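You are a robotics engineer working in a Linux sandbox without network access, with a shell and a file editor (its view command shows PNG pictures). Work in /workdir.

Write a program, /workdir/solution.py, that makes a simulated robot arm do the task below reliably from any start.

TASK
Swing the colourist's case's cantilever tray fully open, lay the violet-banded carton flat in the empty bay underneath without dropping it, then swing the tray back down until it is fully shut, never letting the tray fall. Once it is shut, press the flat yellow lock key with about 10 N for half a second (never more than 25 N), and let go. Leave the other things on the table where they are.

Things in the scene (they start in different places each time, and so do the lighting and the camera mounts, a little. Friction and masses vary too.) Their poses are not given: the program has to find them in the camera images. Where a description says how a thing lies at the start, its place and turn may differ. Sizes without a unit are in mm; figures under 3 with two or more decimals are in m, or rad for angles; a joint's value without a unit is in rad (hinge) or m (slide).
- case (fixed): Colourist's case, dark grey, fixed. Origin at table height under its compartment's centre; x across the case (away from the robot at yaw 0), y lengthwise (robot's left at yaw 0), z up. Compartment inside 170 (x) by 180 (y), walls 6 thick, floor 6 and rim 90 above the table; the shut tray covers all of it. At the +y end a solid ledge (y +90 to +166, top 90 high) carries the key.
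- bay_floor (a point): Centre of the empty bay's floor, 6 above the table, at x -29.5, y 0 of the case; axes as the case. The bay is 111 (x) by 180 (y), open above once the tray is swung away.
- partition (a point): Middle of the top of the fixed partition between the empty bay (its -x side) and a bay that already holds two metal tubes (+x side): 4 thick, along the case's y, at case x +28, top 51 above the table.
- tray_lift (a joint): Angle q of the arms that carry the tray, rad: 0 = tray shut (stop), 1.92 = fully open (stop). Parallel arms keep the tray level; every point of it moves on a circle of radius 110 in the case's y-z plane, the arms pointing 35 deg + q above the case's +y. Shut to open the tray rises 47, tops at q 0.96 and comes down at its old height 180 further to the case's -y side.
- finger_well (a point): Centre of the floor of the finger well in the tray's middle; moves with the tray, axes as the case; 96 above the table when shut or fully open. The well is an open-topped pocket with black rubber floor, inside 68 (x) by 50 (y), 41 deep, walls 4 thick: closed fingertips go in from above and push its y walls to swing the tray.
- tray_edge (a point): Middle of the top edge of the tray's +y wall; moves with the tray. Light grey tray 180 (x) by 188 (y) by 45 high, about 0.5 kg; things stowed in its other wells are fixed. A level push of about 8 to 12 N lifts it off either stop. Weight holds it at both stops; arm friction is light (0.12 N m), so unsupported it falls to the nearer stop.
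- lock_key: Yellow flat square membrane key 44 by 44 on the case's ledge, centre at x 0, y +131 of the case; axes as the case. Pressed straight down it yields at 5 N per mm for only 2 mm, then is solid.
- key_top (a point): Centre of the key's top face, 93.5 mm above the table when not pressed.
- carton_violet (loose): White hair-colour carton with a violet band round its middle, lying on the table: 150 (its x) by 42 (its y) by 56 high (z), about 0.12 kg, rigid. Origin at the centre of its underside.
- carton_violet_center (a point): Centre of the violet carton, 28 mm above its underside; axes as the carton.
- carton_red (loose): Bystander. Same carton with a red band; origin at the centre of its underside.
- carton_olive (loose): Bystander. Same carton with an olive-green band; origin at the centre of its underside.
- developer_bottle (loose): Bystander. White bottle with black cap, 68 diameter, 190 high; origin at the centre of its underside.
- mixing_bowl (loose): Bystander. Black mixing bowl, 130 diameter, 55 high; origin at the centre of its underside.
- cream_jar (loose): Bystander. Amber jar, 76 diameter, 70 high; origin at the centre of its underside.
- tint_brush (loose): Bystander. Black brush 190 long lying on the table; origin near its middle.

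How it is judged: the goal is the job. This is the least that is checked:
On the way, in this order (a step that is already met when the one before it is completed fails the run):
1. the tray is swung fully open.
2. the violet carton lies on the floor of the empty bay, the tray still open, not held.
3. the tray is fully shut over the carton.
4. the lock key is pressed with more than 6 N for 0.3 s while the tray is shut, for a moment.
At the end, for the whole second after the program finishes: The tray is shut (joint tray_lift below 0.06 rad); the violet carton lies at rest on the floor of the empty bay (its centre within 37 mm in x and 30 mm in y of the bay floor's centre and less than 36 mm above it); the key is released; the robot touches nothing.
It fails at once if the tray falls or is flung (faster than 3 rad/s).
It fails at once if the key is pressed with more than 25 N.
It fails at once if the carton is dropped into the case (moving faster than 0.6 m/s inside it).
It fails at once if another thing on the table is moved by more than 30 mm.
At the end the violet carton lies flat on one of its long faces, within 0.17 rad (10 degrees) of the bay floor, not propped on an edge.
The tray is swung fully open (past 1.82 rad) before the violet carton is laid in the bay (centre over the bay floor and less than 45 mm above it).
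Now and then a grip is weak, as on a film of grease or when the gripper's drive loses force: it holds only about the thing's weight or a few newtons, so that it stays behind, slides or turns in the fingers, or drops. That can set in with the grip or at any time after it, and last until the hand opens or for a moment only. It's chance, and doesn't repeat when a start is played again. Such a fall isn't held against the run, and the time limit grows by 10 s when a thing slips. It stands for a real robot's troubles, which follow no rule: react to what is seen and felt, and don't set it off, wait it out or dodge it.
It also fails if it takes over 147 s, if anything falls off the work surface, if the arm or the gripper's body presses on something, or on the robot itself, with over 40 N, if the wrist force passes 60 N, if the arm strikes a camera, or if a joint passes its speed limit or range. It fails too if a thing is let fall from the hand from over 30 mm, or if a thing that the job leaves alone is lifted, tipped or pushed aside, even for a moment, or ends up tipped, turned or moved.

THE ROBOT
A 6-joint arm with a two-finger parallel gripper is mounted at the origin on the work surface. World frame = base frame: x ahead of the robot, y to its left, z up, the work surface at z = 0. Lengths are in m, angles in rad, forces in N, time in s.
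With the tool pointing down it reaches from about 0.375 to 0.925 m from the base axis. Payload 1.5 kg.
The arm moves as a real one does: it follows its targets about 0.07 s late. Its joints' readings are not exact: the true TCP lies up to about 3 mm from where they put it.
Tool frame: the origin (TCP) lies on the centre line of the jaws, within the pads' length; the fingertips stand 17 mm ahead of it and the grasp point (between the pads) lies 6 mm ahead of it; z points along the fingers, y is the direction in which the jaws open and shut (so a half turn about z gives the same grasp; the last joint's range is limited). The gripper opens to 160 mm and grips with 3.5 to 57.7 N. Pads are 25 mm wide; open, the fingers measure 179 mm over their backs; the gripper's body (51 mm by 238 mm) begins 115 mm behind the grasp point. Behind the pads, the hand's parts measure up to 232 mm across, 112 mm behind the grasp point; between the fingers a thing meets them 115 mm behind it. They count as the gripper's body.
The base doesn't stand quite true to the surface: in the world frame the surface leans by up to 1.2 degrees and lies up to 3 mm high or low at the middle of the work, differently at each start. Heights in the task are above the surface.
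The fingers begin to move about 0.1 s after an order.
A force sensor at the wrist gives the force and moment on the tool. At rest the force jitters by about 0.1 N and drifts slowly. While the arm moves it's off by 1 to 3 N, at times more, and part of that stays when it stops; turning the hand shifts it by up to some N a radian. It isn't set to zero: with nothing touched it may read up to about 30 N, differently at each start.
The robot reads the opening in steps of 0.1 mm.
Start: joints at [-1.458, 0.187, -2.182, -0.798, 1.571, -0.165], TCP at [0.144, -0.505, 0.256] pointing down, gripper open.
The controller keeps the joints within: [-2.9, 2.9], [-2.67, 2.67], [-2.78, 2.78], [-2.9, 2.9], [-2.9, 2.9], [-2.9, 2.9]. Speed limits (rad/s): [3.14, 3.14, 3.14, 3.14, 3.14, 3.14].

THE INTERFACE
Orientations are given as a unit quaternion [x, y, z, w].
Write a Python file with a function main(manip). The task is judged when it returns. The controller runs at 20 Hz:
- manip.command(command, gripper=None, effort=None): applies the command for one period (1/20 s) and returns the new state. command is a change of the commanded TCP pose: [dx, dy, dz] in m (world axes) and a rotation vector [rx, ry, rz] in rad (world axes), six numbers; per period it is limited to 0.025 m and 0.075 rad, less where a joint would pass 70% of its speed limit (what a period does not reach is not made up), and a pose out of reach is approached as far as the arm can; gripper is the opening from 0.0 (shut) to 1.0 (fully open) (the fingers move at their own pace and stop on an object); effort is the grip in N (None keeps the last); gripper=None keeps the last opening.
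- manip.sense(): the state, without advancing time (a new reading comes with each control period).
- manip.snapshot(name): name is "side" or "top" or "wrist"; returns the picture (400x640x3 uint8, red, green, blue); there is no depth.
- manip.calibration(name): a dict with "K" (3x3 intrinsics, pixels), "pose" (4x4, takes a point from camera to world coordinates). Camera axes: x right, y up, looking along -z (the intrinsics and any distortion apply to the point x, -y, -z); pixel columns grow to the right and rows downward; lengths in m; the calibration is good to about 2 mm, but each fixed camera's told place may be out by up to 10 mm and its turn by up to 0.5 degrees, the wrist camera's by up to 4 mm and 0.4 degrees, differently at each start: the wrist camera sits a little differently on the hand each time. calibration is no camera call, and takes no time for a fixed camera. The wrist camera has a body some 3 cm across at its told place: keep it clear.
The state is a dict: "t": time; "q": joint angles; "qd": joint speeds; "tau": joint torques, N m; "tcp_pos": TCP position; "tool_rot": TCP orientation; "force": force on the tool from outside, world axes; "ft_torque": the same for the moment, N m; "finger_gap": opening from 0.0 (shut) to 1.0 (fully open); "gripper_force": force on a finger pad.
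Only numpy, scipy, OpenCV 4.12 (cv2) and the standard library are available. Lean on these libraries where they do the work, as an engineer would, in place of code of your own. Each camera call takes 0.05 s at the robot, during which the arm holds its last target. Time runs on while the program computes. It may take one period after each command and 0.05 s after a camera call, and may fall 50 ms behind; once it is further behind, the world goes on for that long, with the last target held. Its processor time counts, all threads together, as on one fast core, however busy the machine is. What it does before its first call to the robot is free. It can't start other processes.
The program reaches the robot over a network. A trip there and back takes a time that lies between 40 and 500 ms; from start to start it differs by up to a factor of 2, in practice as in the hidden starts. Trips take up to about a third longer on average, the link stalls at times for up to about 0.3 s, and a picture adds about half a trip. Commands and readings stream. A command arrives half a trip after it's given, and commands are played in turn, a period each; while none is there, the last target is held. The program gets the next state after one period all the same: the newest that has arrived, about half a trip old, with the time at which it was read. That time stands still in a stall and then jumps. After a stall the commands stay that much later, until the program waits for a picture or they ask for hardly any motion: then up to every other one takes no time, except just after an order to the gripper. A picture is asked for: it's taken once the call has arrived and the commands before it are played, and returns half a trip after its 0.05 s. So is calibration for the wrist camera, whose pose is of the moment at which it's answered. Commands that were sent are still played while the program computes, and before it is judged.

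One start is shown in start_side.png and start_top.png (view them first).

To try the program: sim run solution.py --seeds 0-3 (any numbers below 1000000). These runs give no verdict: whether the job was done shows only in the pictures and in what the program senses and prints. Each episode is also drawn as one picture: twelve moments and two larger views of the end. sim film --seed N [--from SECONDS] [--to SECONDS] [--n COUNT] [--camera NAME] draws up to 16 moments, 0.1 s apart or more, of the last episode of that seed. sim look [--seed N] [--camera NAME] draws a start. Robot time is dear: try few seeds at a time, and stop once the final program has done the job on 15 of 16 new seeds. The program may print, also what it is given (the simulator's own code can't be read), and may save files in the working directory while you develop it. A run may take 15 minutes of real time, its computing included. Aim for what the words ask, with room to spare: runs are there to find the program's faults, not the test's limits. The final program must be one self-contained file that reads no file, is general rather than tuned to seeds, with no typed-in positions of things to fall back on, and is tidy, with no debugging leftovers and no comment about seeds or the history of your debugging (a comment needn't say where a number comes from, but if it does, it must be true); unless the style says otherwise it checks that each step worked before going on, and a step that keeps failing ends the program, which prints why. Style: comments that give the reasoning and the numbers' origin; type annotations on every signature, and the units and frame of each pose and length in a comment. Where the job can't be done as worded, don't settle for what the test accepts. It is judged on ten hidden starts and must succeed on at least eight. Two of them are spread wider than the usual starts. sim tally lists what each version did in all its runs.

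View /workdir/start_side.png

View /workdir/start_top.png

```bash
cd /workdir; ls -la; sim --help; sim run --help; sim look --help; sim film --help; nproc; python3 -V; python3 -c "import numpy,scipy,cv2;print(numpy.__version__,scipy.__version__,cv2.__version__)"; python3 -c "import matplotlib"
```

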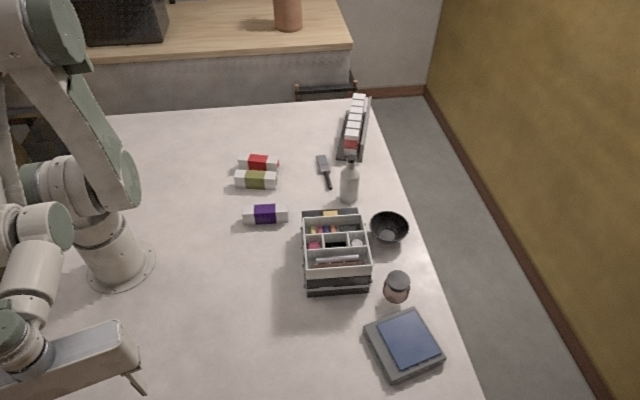

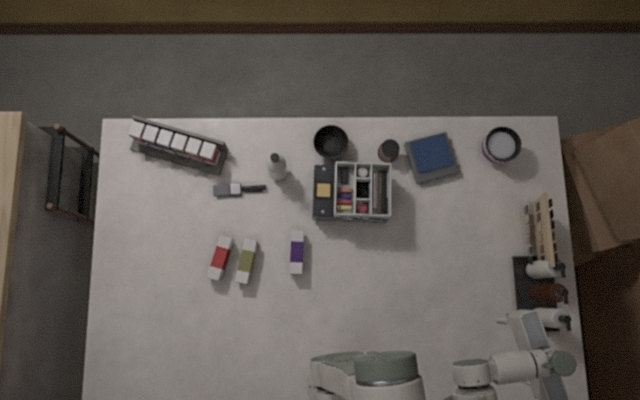

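```text
total 636
drwxr-xr-x  3 agent agent   4096 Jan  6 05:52 .
drwxr-xr-x 23 root  root    4096 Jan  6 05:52 ..
drwxr-xr-x  2 agent agent   4096 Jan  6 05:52 pics
-rw-r--r--  1 agent agent 319262 Jan  1  1970 start_side.png
-rw-r--r--  1 agent agent 315728 Jan  1  1970 start_top.png
usage: sim [-h] {run,look,film,tally} ...

positional arguments:
  {run,look,film,tally}

options:
  -h, --help            show this help message and exit
usage: sim run [-h] [--seeds SEEDS] [--film] program

positional arguments:
  program

options:
  -h, --help     show this help message and exit
  --seeds SEEDS
  --film
usage: sim look [-h] [--seed SEED] [--camera CAMERA]

options:
  -h, --help       show this help message and exit
  --seed SEED
  --camera CAMERA
usage: sim film [-h] [--seed SEED] [--from START] [--to STOP] [--n N]
                [--camera CAMERA]

options:
  -h, --help       show this help message and exit
  --seed SEED
  --from START
  --to STOP
  --n N
  --camera CAMERA
4
Python 3.13.15
2.3.5 1.16.1 4.12.0
Traceback (most recent call last):
  File "<string>", line 1, in <module>
    import matplotlib
ModuleNotFoundError: No module named 'matplotlib'
```

```bash
cd /workdir; for s in 1 2 3 4 5 6 7 8; do sim look --seed $s --camera top; done; sim look --seed 1 --camera wrist; ls pics; sim tally
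```

```text
picture: /workdir/pics/look_1.png
picture: /workdir/pics/look_2.png
picture: /workdir/pics/look_3.png
picture: /workdir/pics/look_4.png
picture: /workdir/pics/look_5.png
picture: /workdir/pics/look_6.png
picture: /workdir/pics/look_7.png
picture: /workdir/pics/look_8.png
picture: /workdir/pics/look_9.png
look_1.png
look_2.png
look_3.png
look_4.png
look_5.png
look_6.png
look_7.png
look_8.png
look_9.png
no runs yet
```

```bash
cd /workdir; python3 -c "
import cv2,numpy as np
im=[cv2.imread(f'pics/look_{i}.png') for i in range(1,10)]
print([i.shape for i in im])
im=[cv2.resize(i,(640,400)) for i in im]
cv2.imwrite('m.png',np.vstack([np.hstack(im[i:i+3]) for i in (0,3,6)]))"
```

View /workdir/m.png

```text
[(400, 640, 3), (400, 640, 3), (400, 640, 3), (400, 640, 3), (400, 640, 3), (400, 640, 3), (400, 640, 3), (400, 640, 3), (400, 640, 3)]
```

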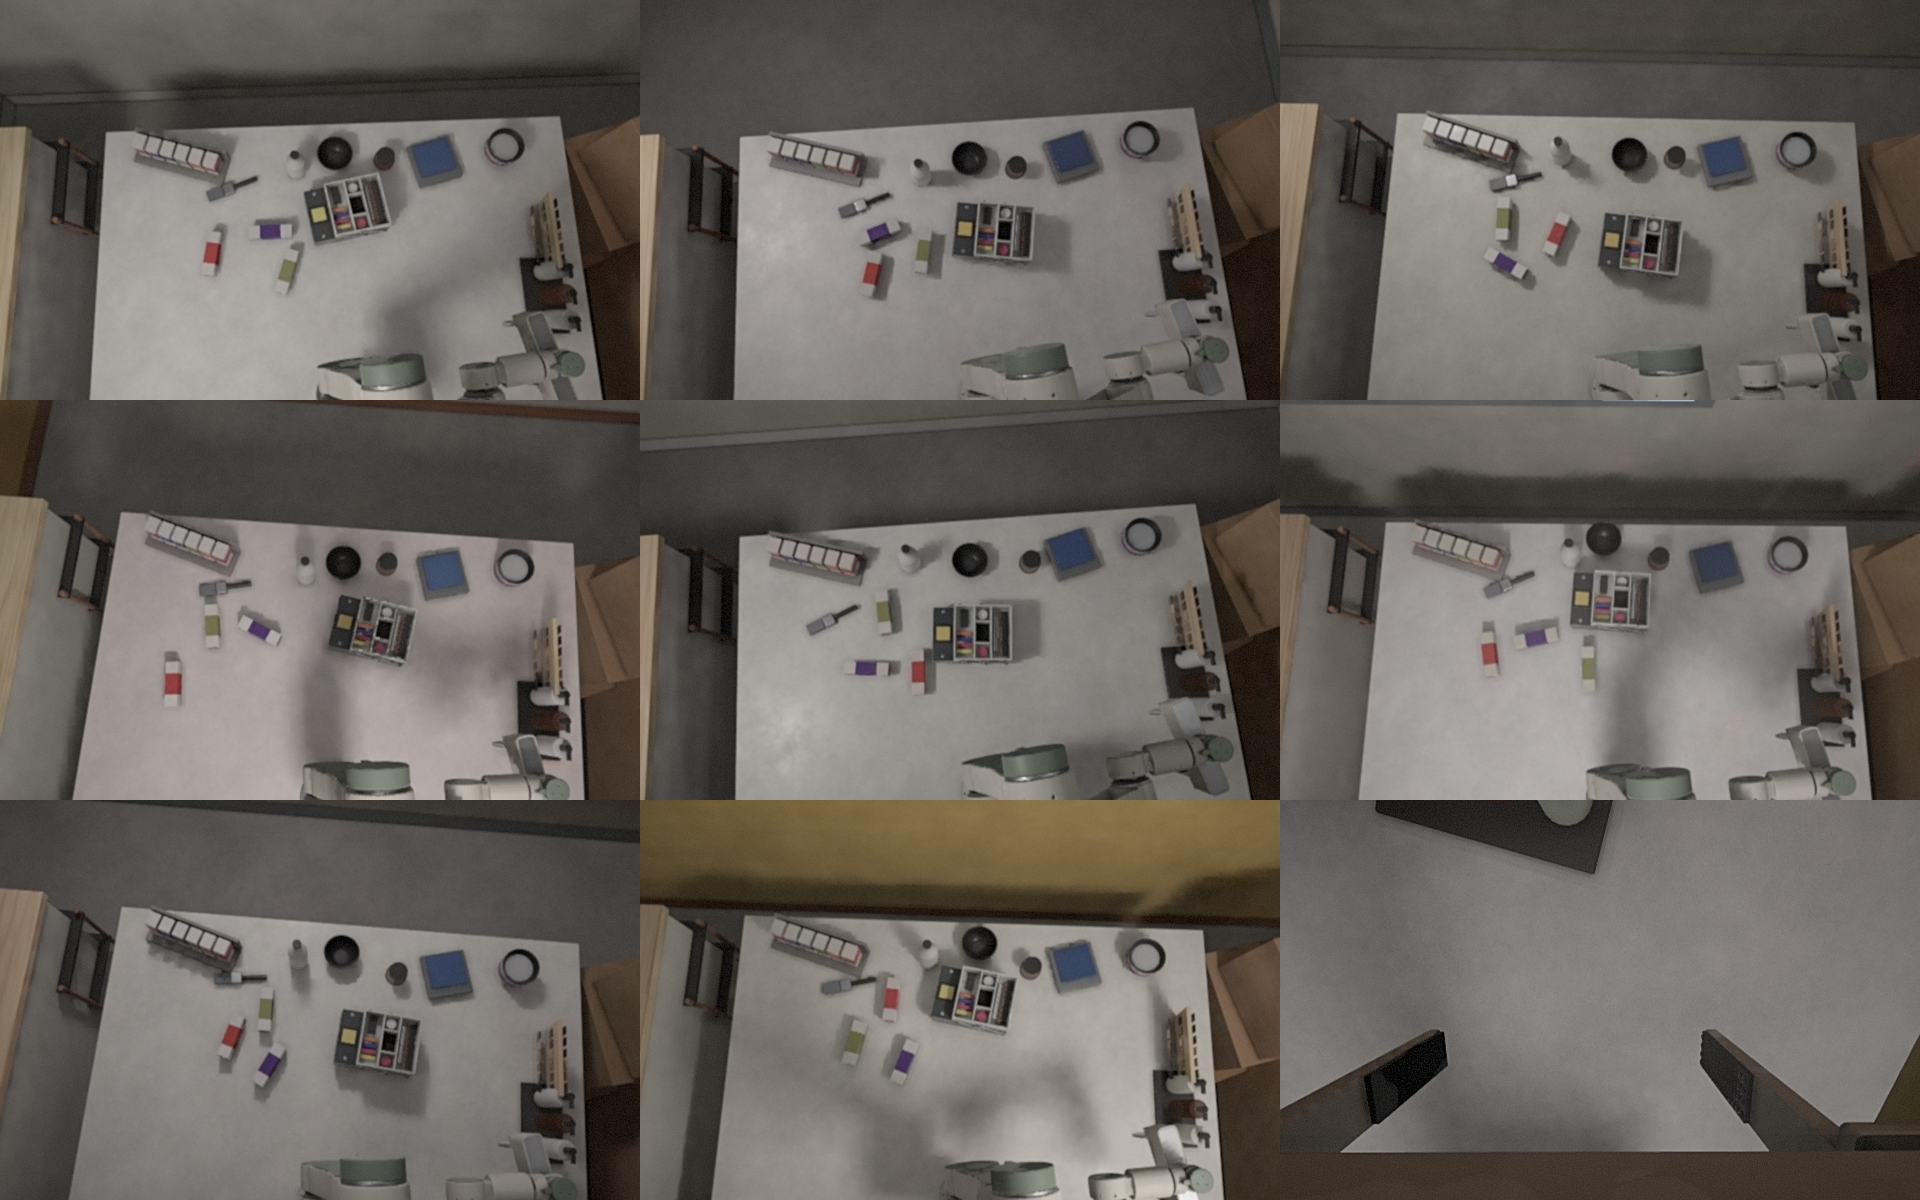

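```bash
cd /workdir; mkdir -p d; cat > e0.py <<'E'
import numpy as np, cv2, pickle, time
from scipy.spatial.transform import Rotation as R
np.set_printoptions(precision=4,suppress=True,linewidth=150)
def main(m):
    s=m.sense(); print(s); print(R.from_quat(s['tool_rot']).as_matrix())
    for n in ('top','side','wrist'):
        c=m.calibration(n); print(n,c, m.sense()['t'])
    T=np.eye(4);T[:3,:3]=R.from_quat(s['tool_rot']).as_matrix();T[:3,3]=s['tcp_pos']
    print(np.linalg.inv(T)@np.array(c['pose']))
    for i in range(10): s=m.command([0,0,0.005,0,0,0],gripper=0.0); print(s['t'],s['tcp_pos'],s['finger_gap'])
    for i in range(30): s=m.command([0]*6); print(s['t'],s['tcp_pos'],s['finger_gap'],s['force'],s['gripper_force'])
    cv2.imwrite('d/w0.png',m.snapshot('wrist')[:,:,::-1])
E
sim run e0.py --seeds 0
```

```text
seed 0: ran (4.76 s)
  peaks (forces smoothed over 0.04 s; joint_speed as a share of its limit): {'wrist_N': 2.57, 'joint_speed': 0.12}
  printed:
    {'t': 0.0, 'q': array([-1.4582,  0.187 , -2.1816, -0.7918,  1.5708, -0.1652]), 'qd': array([ 0.0012, -0.0004, -0.0011, -0.    , -0.0015,  0.0002]), 'tau': array([ -0.1666, -33.6311,  21.7886,  -5.0267,  -0.0096,   0.0007]), 'tcp_pos': array([ 0.1438, -0.5033,  0.2543]), 'tool_rot': array([ 0.7982, -0.6024, -0.0021, -0.0022]), 'force': array([  6.4644,  12.6383, -21.1828]), 'ft_torque': array([ 0.4276, -0.0159,  0.1217]), 'gripper_force': 0.0, 'finger_gap': 1.0003250812703177}
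    [[ 0.2743 -0.9617 -0.0007]
     [-0.9616 -0.2743  0.0059]
     [-0.0059 -0.001  -1.    ]]
    top {'K': array([[489.0348,   0.    , 317.327 ],
           [  0.    , 489.0348, 204.1662],
           [  0.    ,   0.    ,   1.    ]]), 'pose': array([[-0.023 ,  0.9786, -0.2046,  0.2926],
           [-0.9996, -0.0253, -0.0086,  0.0478],
           [-0.0136,  0.2043,  0.9788,  1.7028],
           [ 0.    ,  0.    ,  0.    ,  1.    ]])} 0.0
    side {'K': array([[401.8812,   0.    , 321.0608],
           [  0.    , 401.8812, 198.5648],
           [  0.    ,   0.    ,   1.    ]]), 'pose': array([[ 0.9953,  0.0704, -0.0671,  0.5385],
           [-0.0973,  0.7243, -0.6825, -0.795 ],
           [ 0.0006,  0.6858,  0.7278,  1.022 ],
           [ 0.    ,  0.    ,  0.    ,  1.    ]])} 0.0
    wrist {'K': array([[329.7529,   0.    , 322.5919],
           [  0.    , 329.7529, 206.8845],
           [  0.    ,   0.    ,   1.    ]]), 'pose': array([[-0.9616,  0.2675,  0.0614,  0.1463],
           [-0.2745, -0.9373, -0.2149, -0.575 ],
           [ 0.    , -0.2235,  0.9747,  0.4363],
           [ 0.    ,  0.    ,  0.    ,  1.    ]])} 0.3167
    [[ 0.0002  0.976   0.2177  0.0685]
     [ 1.      0.     -0.001   0.0171]
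     [-0.001   0.2177 -0.976  -0.1825]
     [ 0.      0.      0.      1.    ]]
    0.3667 [ 0.1438 -0.5033  0.2543] 1.0003250812703177
    0.4167 [ 0.1438 -0.5033  0.2543] 1.0003250812703177
    0.4667 [ 0.1438 -0.5033  0.2543] 1.0003250812703177
    0.5 [ 0.1438 -0.5033  0.2543] 1.0003250812703177
    0.55 [ 0.1438 -0.5033  0.2543] 1.0003250812703177
    0.6 [ 0.1438 -0.5033  0.2543] 1.0003250812703177
    0.6333 [ 0.1438 -0.5033  0.2543] 1.0003250812703177
    0.675 [ 0.1438 -0.5033  0.2543] 1.0003250812703177
    0.725 [ 0.1438 -0.5033  0.2543] 1.0003250812703177
    0.775 [ 0.1438 -0.5033  0.2543] 1.0003250812703177
    0.8167 [ 0.1438 -0.5033  0.2543] 1.0003250812703177 [  6.4156  12.4681 -21.2629] 0.0
    0.8667 [ 0.1438 -0.5033  0.2543] 1.0003250812703177 [  6.4564  12.6644 -21.3278] 0.0
    0.9167 [ 0.1438 -0.5032  0.2543] 1.0003250812703177 [  6.6874  12.1523 -21.4414] 0.0
    0.9917 [ 0.1434 -0.5014  0.2571] 0.9907851962990749 [  5.9055  13.9461 -24.4066] 0.0
    1.0417 [ 0.144  -0.5032  0.2638] 0.948537134283571 [  7.1579  13.2939 -20.433 ] 0.0
    1.0917 [ 0.1438 -0.5049  0.2701] 0.8926606651662916 [  5.9828  11.9543 -20.4824] 0.0
    1.1667 [ 0.1442 -0.5047  0.2778] 0.8006689172293073 [  7.1635  12.8868 -21.7813] 0.0
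    1.2167 [ 0.1439 -0.5047  0.283 ] 0.7372968242060516 [  6.6034  12.9204 -21.7083] 0.0
    1.2667 [ 0.144  -0.5046  0.288 ] 0.6746061515378845 [  6.3326  12.7869 -21.4307] 0.0
    1.2833 [ 0.144  -0.5046  0.2897] 0.6534821205301327 [  6.2419  12.7551 -21.1518] 0.0
    1.3333 [ 0.144  -0.5045  0.2947] 0.5901100275068768 [  5.7802  12.9135 -21.4945] 0.0
    1.3833 [ 0.1439 -0.5045  0.2997] 0.5267379344836209 [  6.5311  13.2567 -21.3608] 0.0
    1.4833 [ 0.1443 -0.5063  0.3091] 0.39931232808202055 [  6.6981  12.666  -18.4226] 0.0
    1.5333 [ 0.1442 -0.5066  0.3093] 0.3359402350587647 [  6.2057  12.1627 -19.5005] 0.0
    1.5833 [ 0.1439 -0.5049  0.3069] 0.2725681420355089 [  6.2131  13.5514 -22.2216] 0.0
    1.625 [ 0.144  -0.5044  0.3059] 0.2194173543385847 [  6.7026  13.1813 -21.6208] 0.0
    1.675 [ 0.1439 -0.5044  0.3056] 0.15604526131532884 [  6.2456  12.6332 -21.2162] 0.0
    1.725 [ 0.144  -0.5044  0.3053] 0.09267316829207303 [  6.5728  12.8918 -21.4466] 0.0
    1.7417 [ 0.144  -0.5043  0.3052] 0.07154913728432108 [  6.5751  12.8853 -21.2829] 0.0
    1.775 [ 0.1439 -0.5043  0.3051] 0.03611527881970493 [  6.5042  13.1075 -21.3456] 0.0
    1.825 [ 0.1439 -0.5044  0.3051] 0.012265566391597902 [  6.5341  12.7362 -21.1982] 0.0
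    1.875 [ 0.144  -0.5045  0.3052] 0.004088522130532634 [  6.465   12.826  -21.3069] 0.0
    1.9 [ 0.144  -0.5045  0.3052] 0.002725681420355089 [  6.6646  12.942  -21.3662] 0.0
    1.9417 [ 0.144  -0.5046  0.3053] 0.002725681420355089 [  6.6526  12.824  -21.4087] 0.0
    1.9917 [ 0.144  -0.5047  0.3053] 0.002725681420355089 [  6.6142  12.9143 -21.3235] 0.0
    2.0417 [ 0.144  -0.5047  0.3054] 0.002725681420355089 [  6.5536  12.7535 -21.4009] 0.0
    2.1833 [ 0.144  -0.5048  0.3054] 0.002725681420355089 [  6.4456  12.9364 -21.3342] 0.0
    2.2167 [ 0.144  -0.5048  0.3054] 0.002725681420355089 [  6.4924  12.8472 -21.4214] 0.0
    2.2667 [ 0.144  -0.5048  0.3054] 0.002725681420355089 [  6.533   12.7965 -21.3157] 0.0
    2.3167 [ 0.144  -0.5048  0.3054] 0.002725681420355089 [  6.5755  12.8933 -21.431 ] 0.0
seed 0 drawn, picture: /workdir/pics/film_1_0.png
1 run
```

```bash
cd /workdir; cat > e1.py <<'E'
import numpy as np, cv2, pickle, time, os
from scipy.spatial.transform import Rotation as R
np.set_printoptions(precision=4,suppress=True,linewidth=150)
def down(y): return R.from_euler('z',y)*R.from_euler('x',np.pi)
def back(c,uv,z):
    K=c['K'];P=c['pose'];d=P[:3,:3]@np.array([(uv[0]-K[0,2])/K[0,0],-(uv[1]-K[1,2])/K[1,1],-1]);return P[:3,3]+d*(z-P[2,3])/d[2]
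def main(m):
    s=m.sense(); cur=[s['tcp_pos'].copy(),R.from_quat(s['tool_rot'])]
    out=[]
    def snap(n):
        im=m.snapshot(n); s0=m.sense(); c=m.calibration(n); out.append((n,im,c,s0,m.sense())); print(n,s0['t'],m.sense()['t'],s0['tcp_pos']-cur[0],s0['force']); return im,c
    def go(p,y,g=None,v=0.3):
        p=np.array(p);d=p-cur[0];w=(down(y)*cur[1].inv()).as_rotvec()
        n=int(max(np.linalg.norm(d)/v,np.linalg.norm(w)/1.1,0.4)*1.875*20)+1
        u=np.linspace(0,1,n+1);u=np.diff(u**3*(10-15*u+6*u*u))
        for k in u: m.command(np.r_[d*k,w*k],gripper=g)
        for k in range(6): m.command(np.zeros(6))
        cur[:]=[p,down(y)]
    im,c=snap('top'); snap('side')
    h=cv2.cvtColor(im,cv2.COLOR_RGB2HSV)
    def blob(mask,z):
        n,l,st,ce=cv2.connectedComponentsWithStats(mask)
        b=[(st[i,4],back(c,ce[i],z)) for i in range(1,n) if st[i,4]<500]
        b=[x for x in b if .3<x[1][0]<.85 and -.2<x[1][1]<.6]
        return max(b,key=lambda x:x[0])[1]
    key=blob(cv2.inRange(h,(17,90,70),(30,255,255)),.0935); vi=blob(cv2.inRange(h,(120,90,25),(145,255,255)),.056)
    print(key,vi)
    go([0.35,-.35,.36],-.7)
    w=key+[0,-.09,0]
    go([w[0],w[1],.30],0); snap('wrist')
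    go([w[0],w[1],.21],0); snap('wrist')
    go([w[0],w[1],.21],1.57); snap('wrist')
    go([w[0],w[1],.21],-1.57); snap('wrist')
    go([w[0],w[1],.21],0,g=0); snap('wrist'); snap('side')
    go([vi[0],vi[1],.25],0,g=1); snap('wrist')
    go([vi[0],vi[1],.15],1.0,g=1); snap('wrist'); snap('top')
    k=len([f for f in os.listdir('d') if f.startswith('e1_')])
    pickle.dump(out,open(f'd/e1_{int(key[0]*1e4)}.pk','wb'))
E
sim run e1.py --seeds 1-2; ls d
```

```text
seed 1: ran (34.68 s)
  peaks (forces smoothed over 0.04 s; joint_speed as a share of its limit): {'wrist_N': 4.07, 'joint_speed': 0.35}
  printed:
    top 0.4917 0.4917 [0.     0.     0.0001] [  1.9438 -11.9691  -5.6293]
    side 1.2917 1.2917 [0.     0.     0.0001] [  1.9305 -11.6598  -5.3898]
    [0.5864 0.0844 0.0935] [0.5402 0.2542 0.056 ]
    wrist 7.0667 7.525 [ 0.0007 -0.0056  0.0049] [ 3.2967 -7.3955 -5.4451]
    wrist 9.3917 9.9167 [ 0.0012 -0.0056  0.0054] [ 3.0751 -7.3596 -5.3983]
    wrist 13.6833 14.1667 [ 0.0007 -0.0055  0.0048] [-1.5019 -5.316  -5.4379]
    wrist 20.5833 21.1167 [ 0.0007 -0.0055  0.0048] [  0.9148 -12.3124  -5.4487]
    wrist 24.7917 25.3417 [ 0.0007 -0.0055  0.0048] [ 3.2057 -7.3104 -5.2851]
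    side 26.0417 26.0417 [ 0.0007 -0.0055  0.0048] [ 3.1565 -7.4237 -5.2942]
    wrist 28.7083 29.2417 [ 0.0008 -0.0059  0.0048] [ 3.2796 -7.51   -5.547 ]
    wrist 32.0333 32.4667 [ 0.0007 -0.0055  0.0047] [ 0.2718 -5.1259 -5.2239]
    top 33.1333 33.1333 [ 0.0008 -0.0055  0.0048] [ 0.4162 -5.2785 -5.1993]
seed 2: ran (35.53 s)
  peaks (forces smoothed over 0.04 s; joint_speed as a share of its limit): {'wrist_N': 3.42, 'joint_speed': 0.35}
  printed:
    top 0.4833 0.4833 [0.     0.     0.0001] [ -0.4098  -4.73   -18.3514]
    side 1.175 1.175 [0.     0.     0.0001] [ -0.5653  -4.6803 -18.3377]
    [0.55   0.0463 0.0935] [0.5634 0.346  0.056 ]
    wrist 6.55 7.0917 [ 0.0006 -0.0058  0.005 ] [ -0.6428  -3.137  -18.2441]
    wrist 8.9417 9.4583 [ 0.0008 -0.0056  0.0052] [ -0.6823  -3.1855 -18.2032]
    wrist 13.2917 13.725 [ 0.0006 -0.0056  0.0048] [ -2.6523  -3.1931 -18.0505]
    wrist 20.2667 20.7333 [ 0.0006 -0.0056  0.0048] [ -0.7293  -4.9326 -18.3161]
    wrist 24.5333 25.0083 [ 0.0006 -0.0056  0.0048] [ -0.7823  -3.0701 -17.8759]
    side 25.7333 25.7333 [ 0.0006 -0.0056  0.0048] [ -0.7402  -2.9907 -18.0441]
    wrist 29.325 29.8167 [ 0.0006 -0.0058  0.0049] [ -0.7071  -3.2238 -18.2715]
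    wrist 32.65 33.2417 [ 0.0007 -0.0055  0.0051] [ -2.3745  -2.817  -18.1078]
    top 34.0083 34.0083 [ 0.0006 -0.0056  0.0049] [ -2.1154  -2.5785 -18.0559]
seed 1 drawn, picture: /workdir/pics/film_3_1.png
seed 2 drawn, picture: /workdir/pics/film_3_2.png
2 run
e1_5500.pk
e1_5863.pk
w0.png
```

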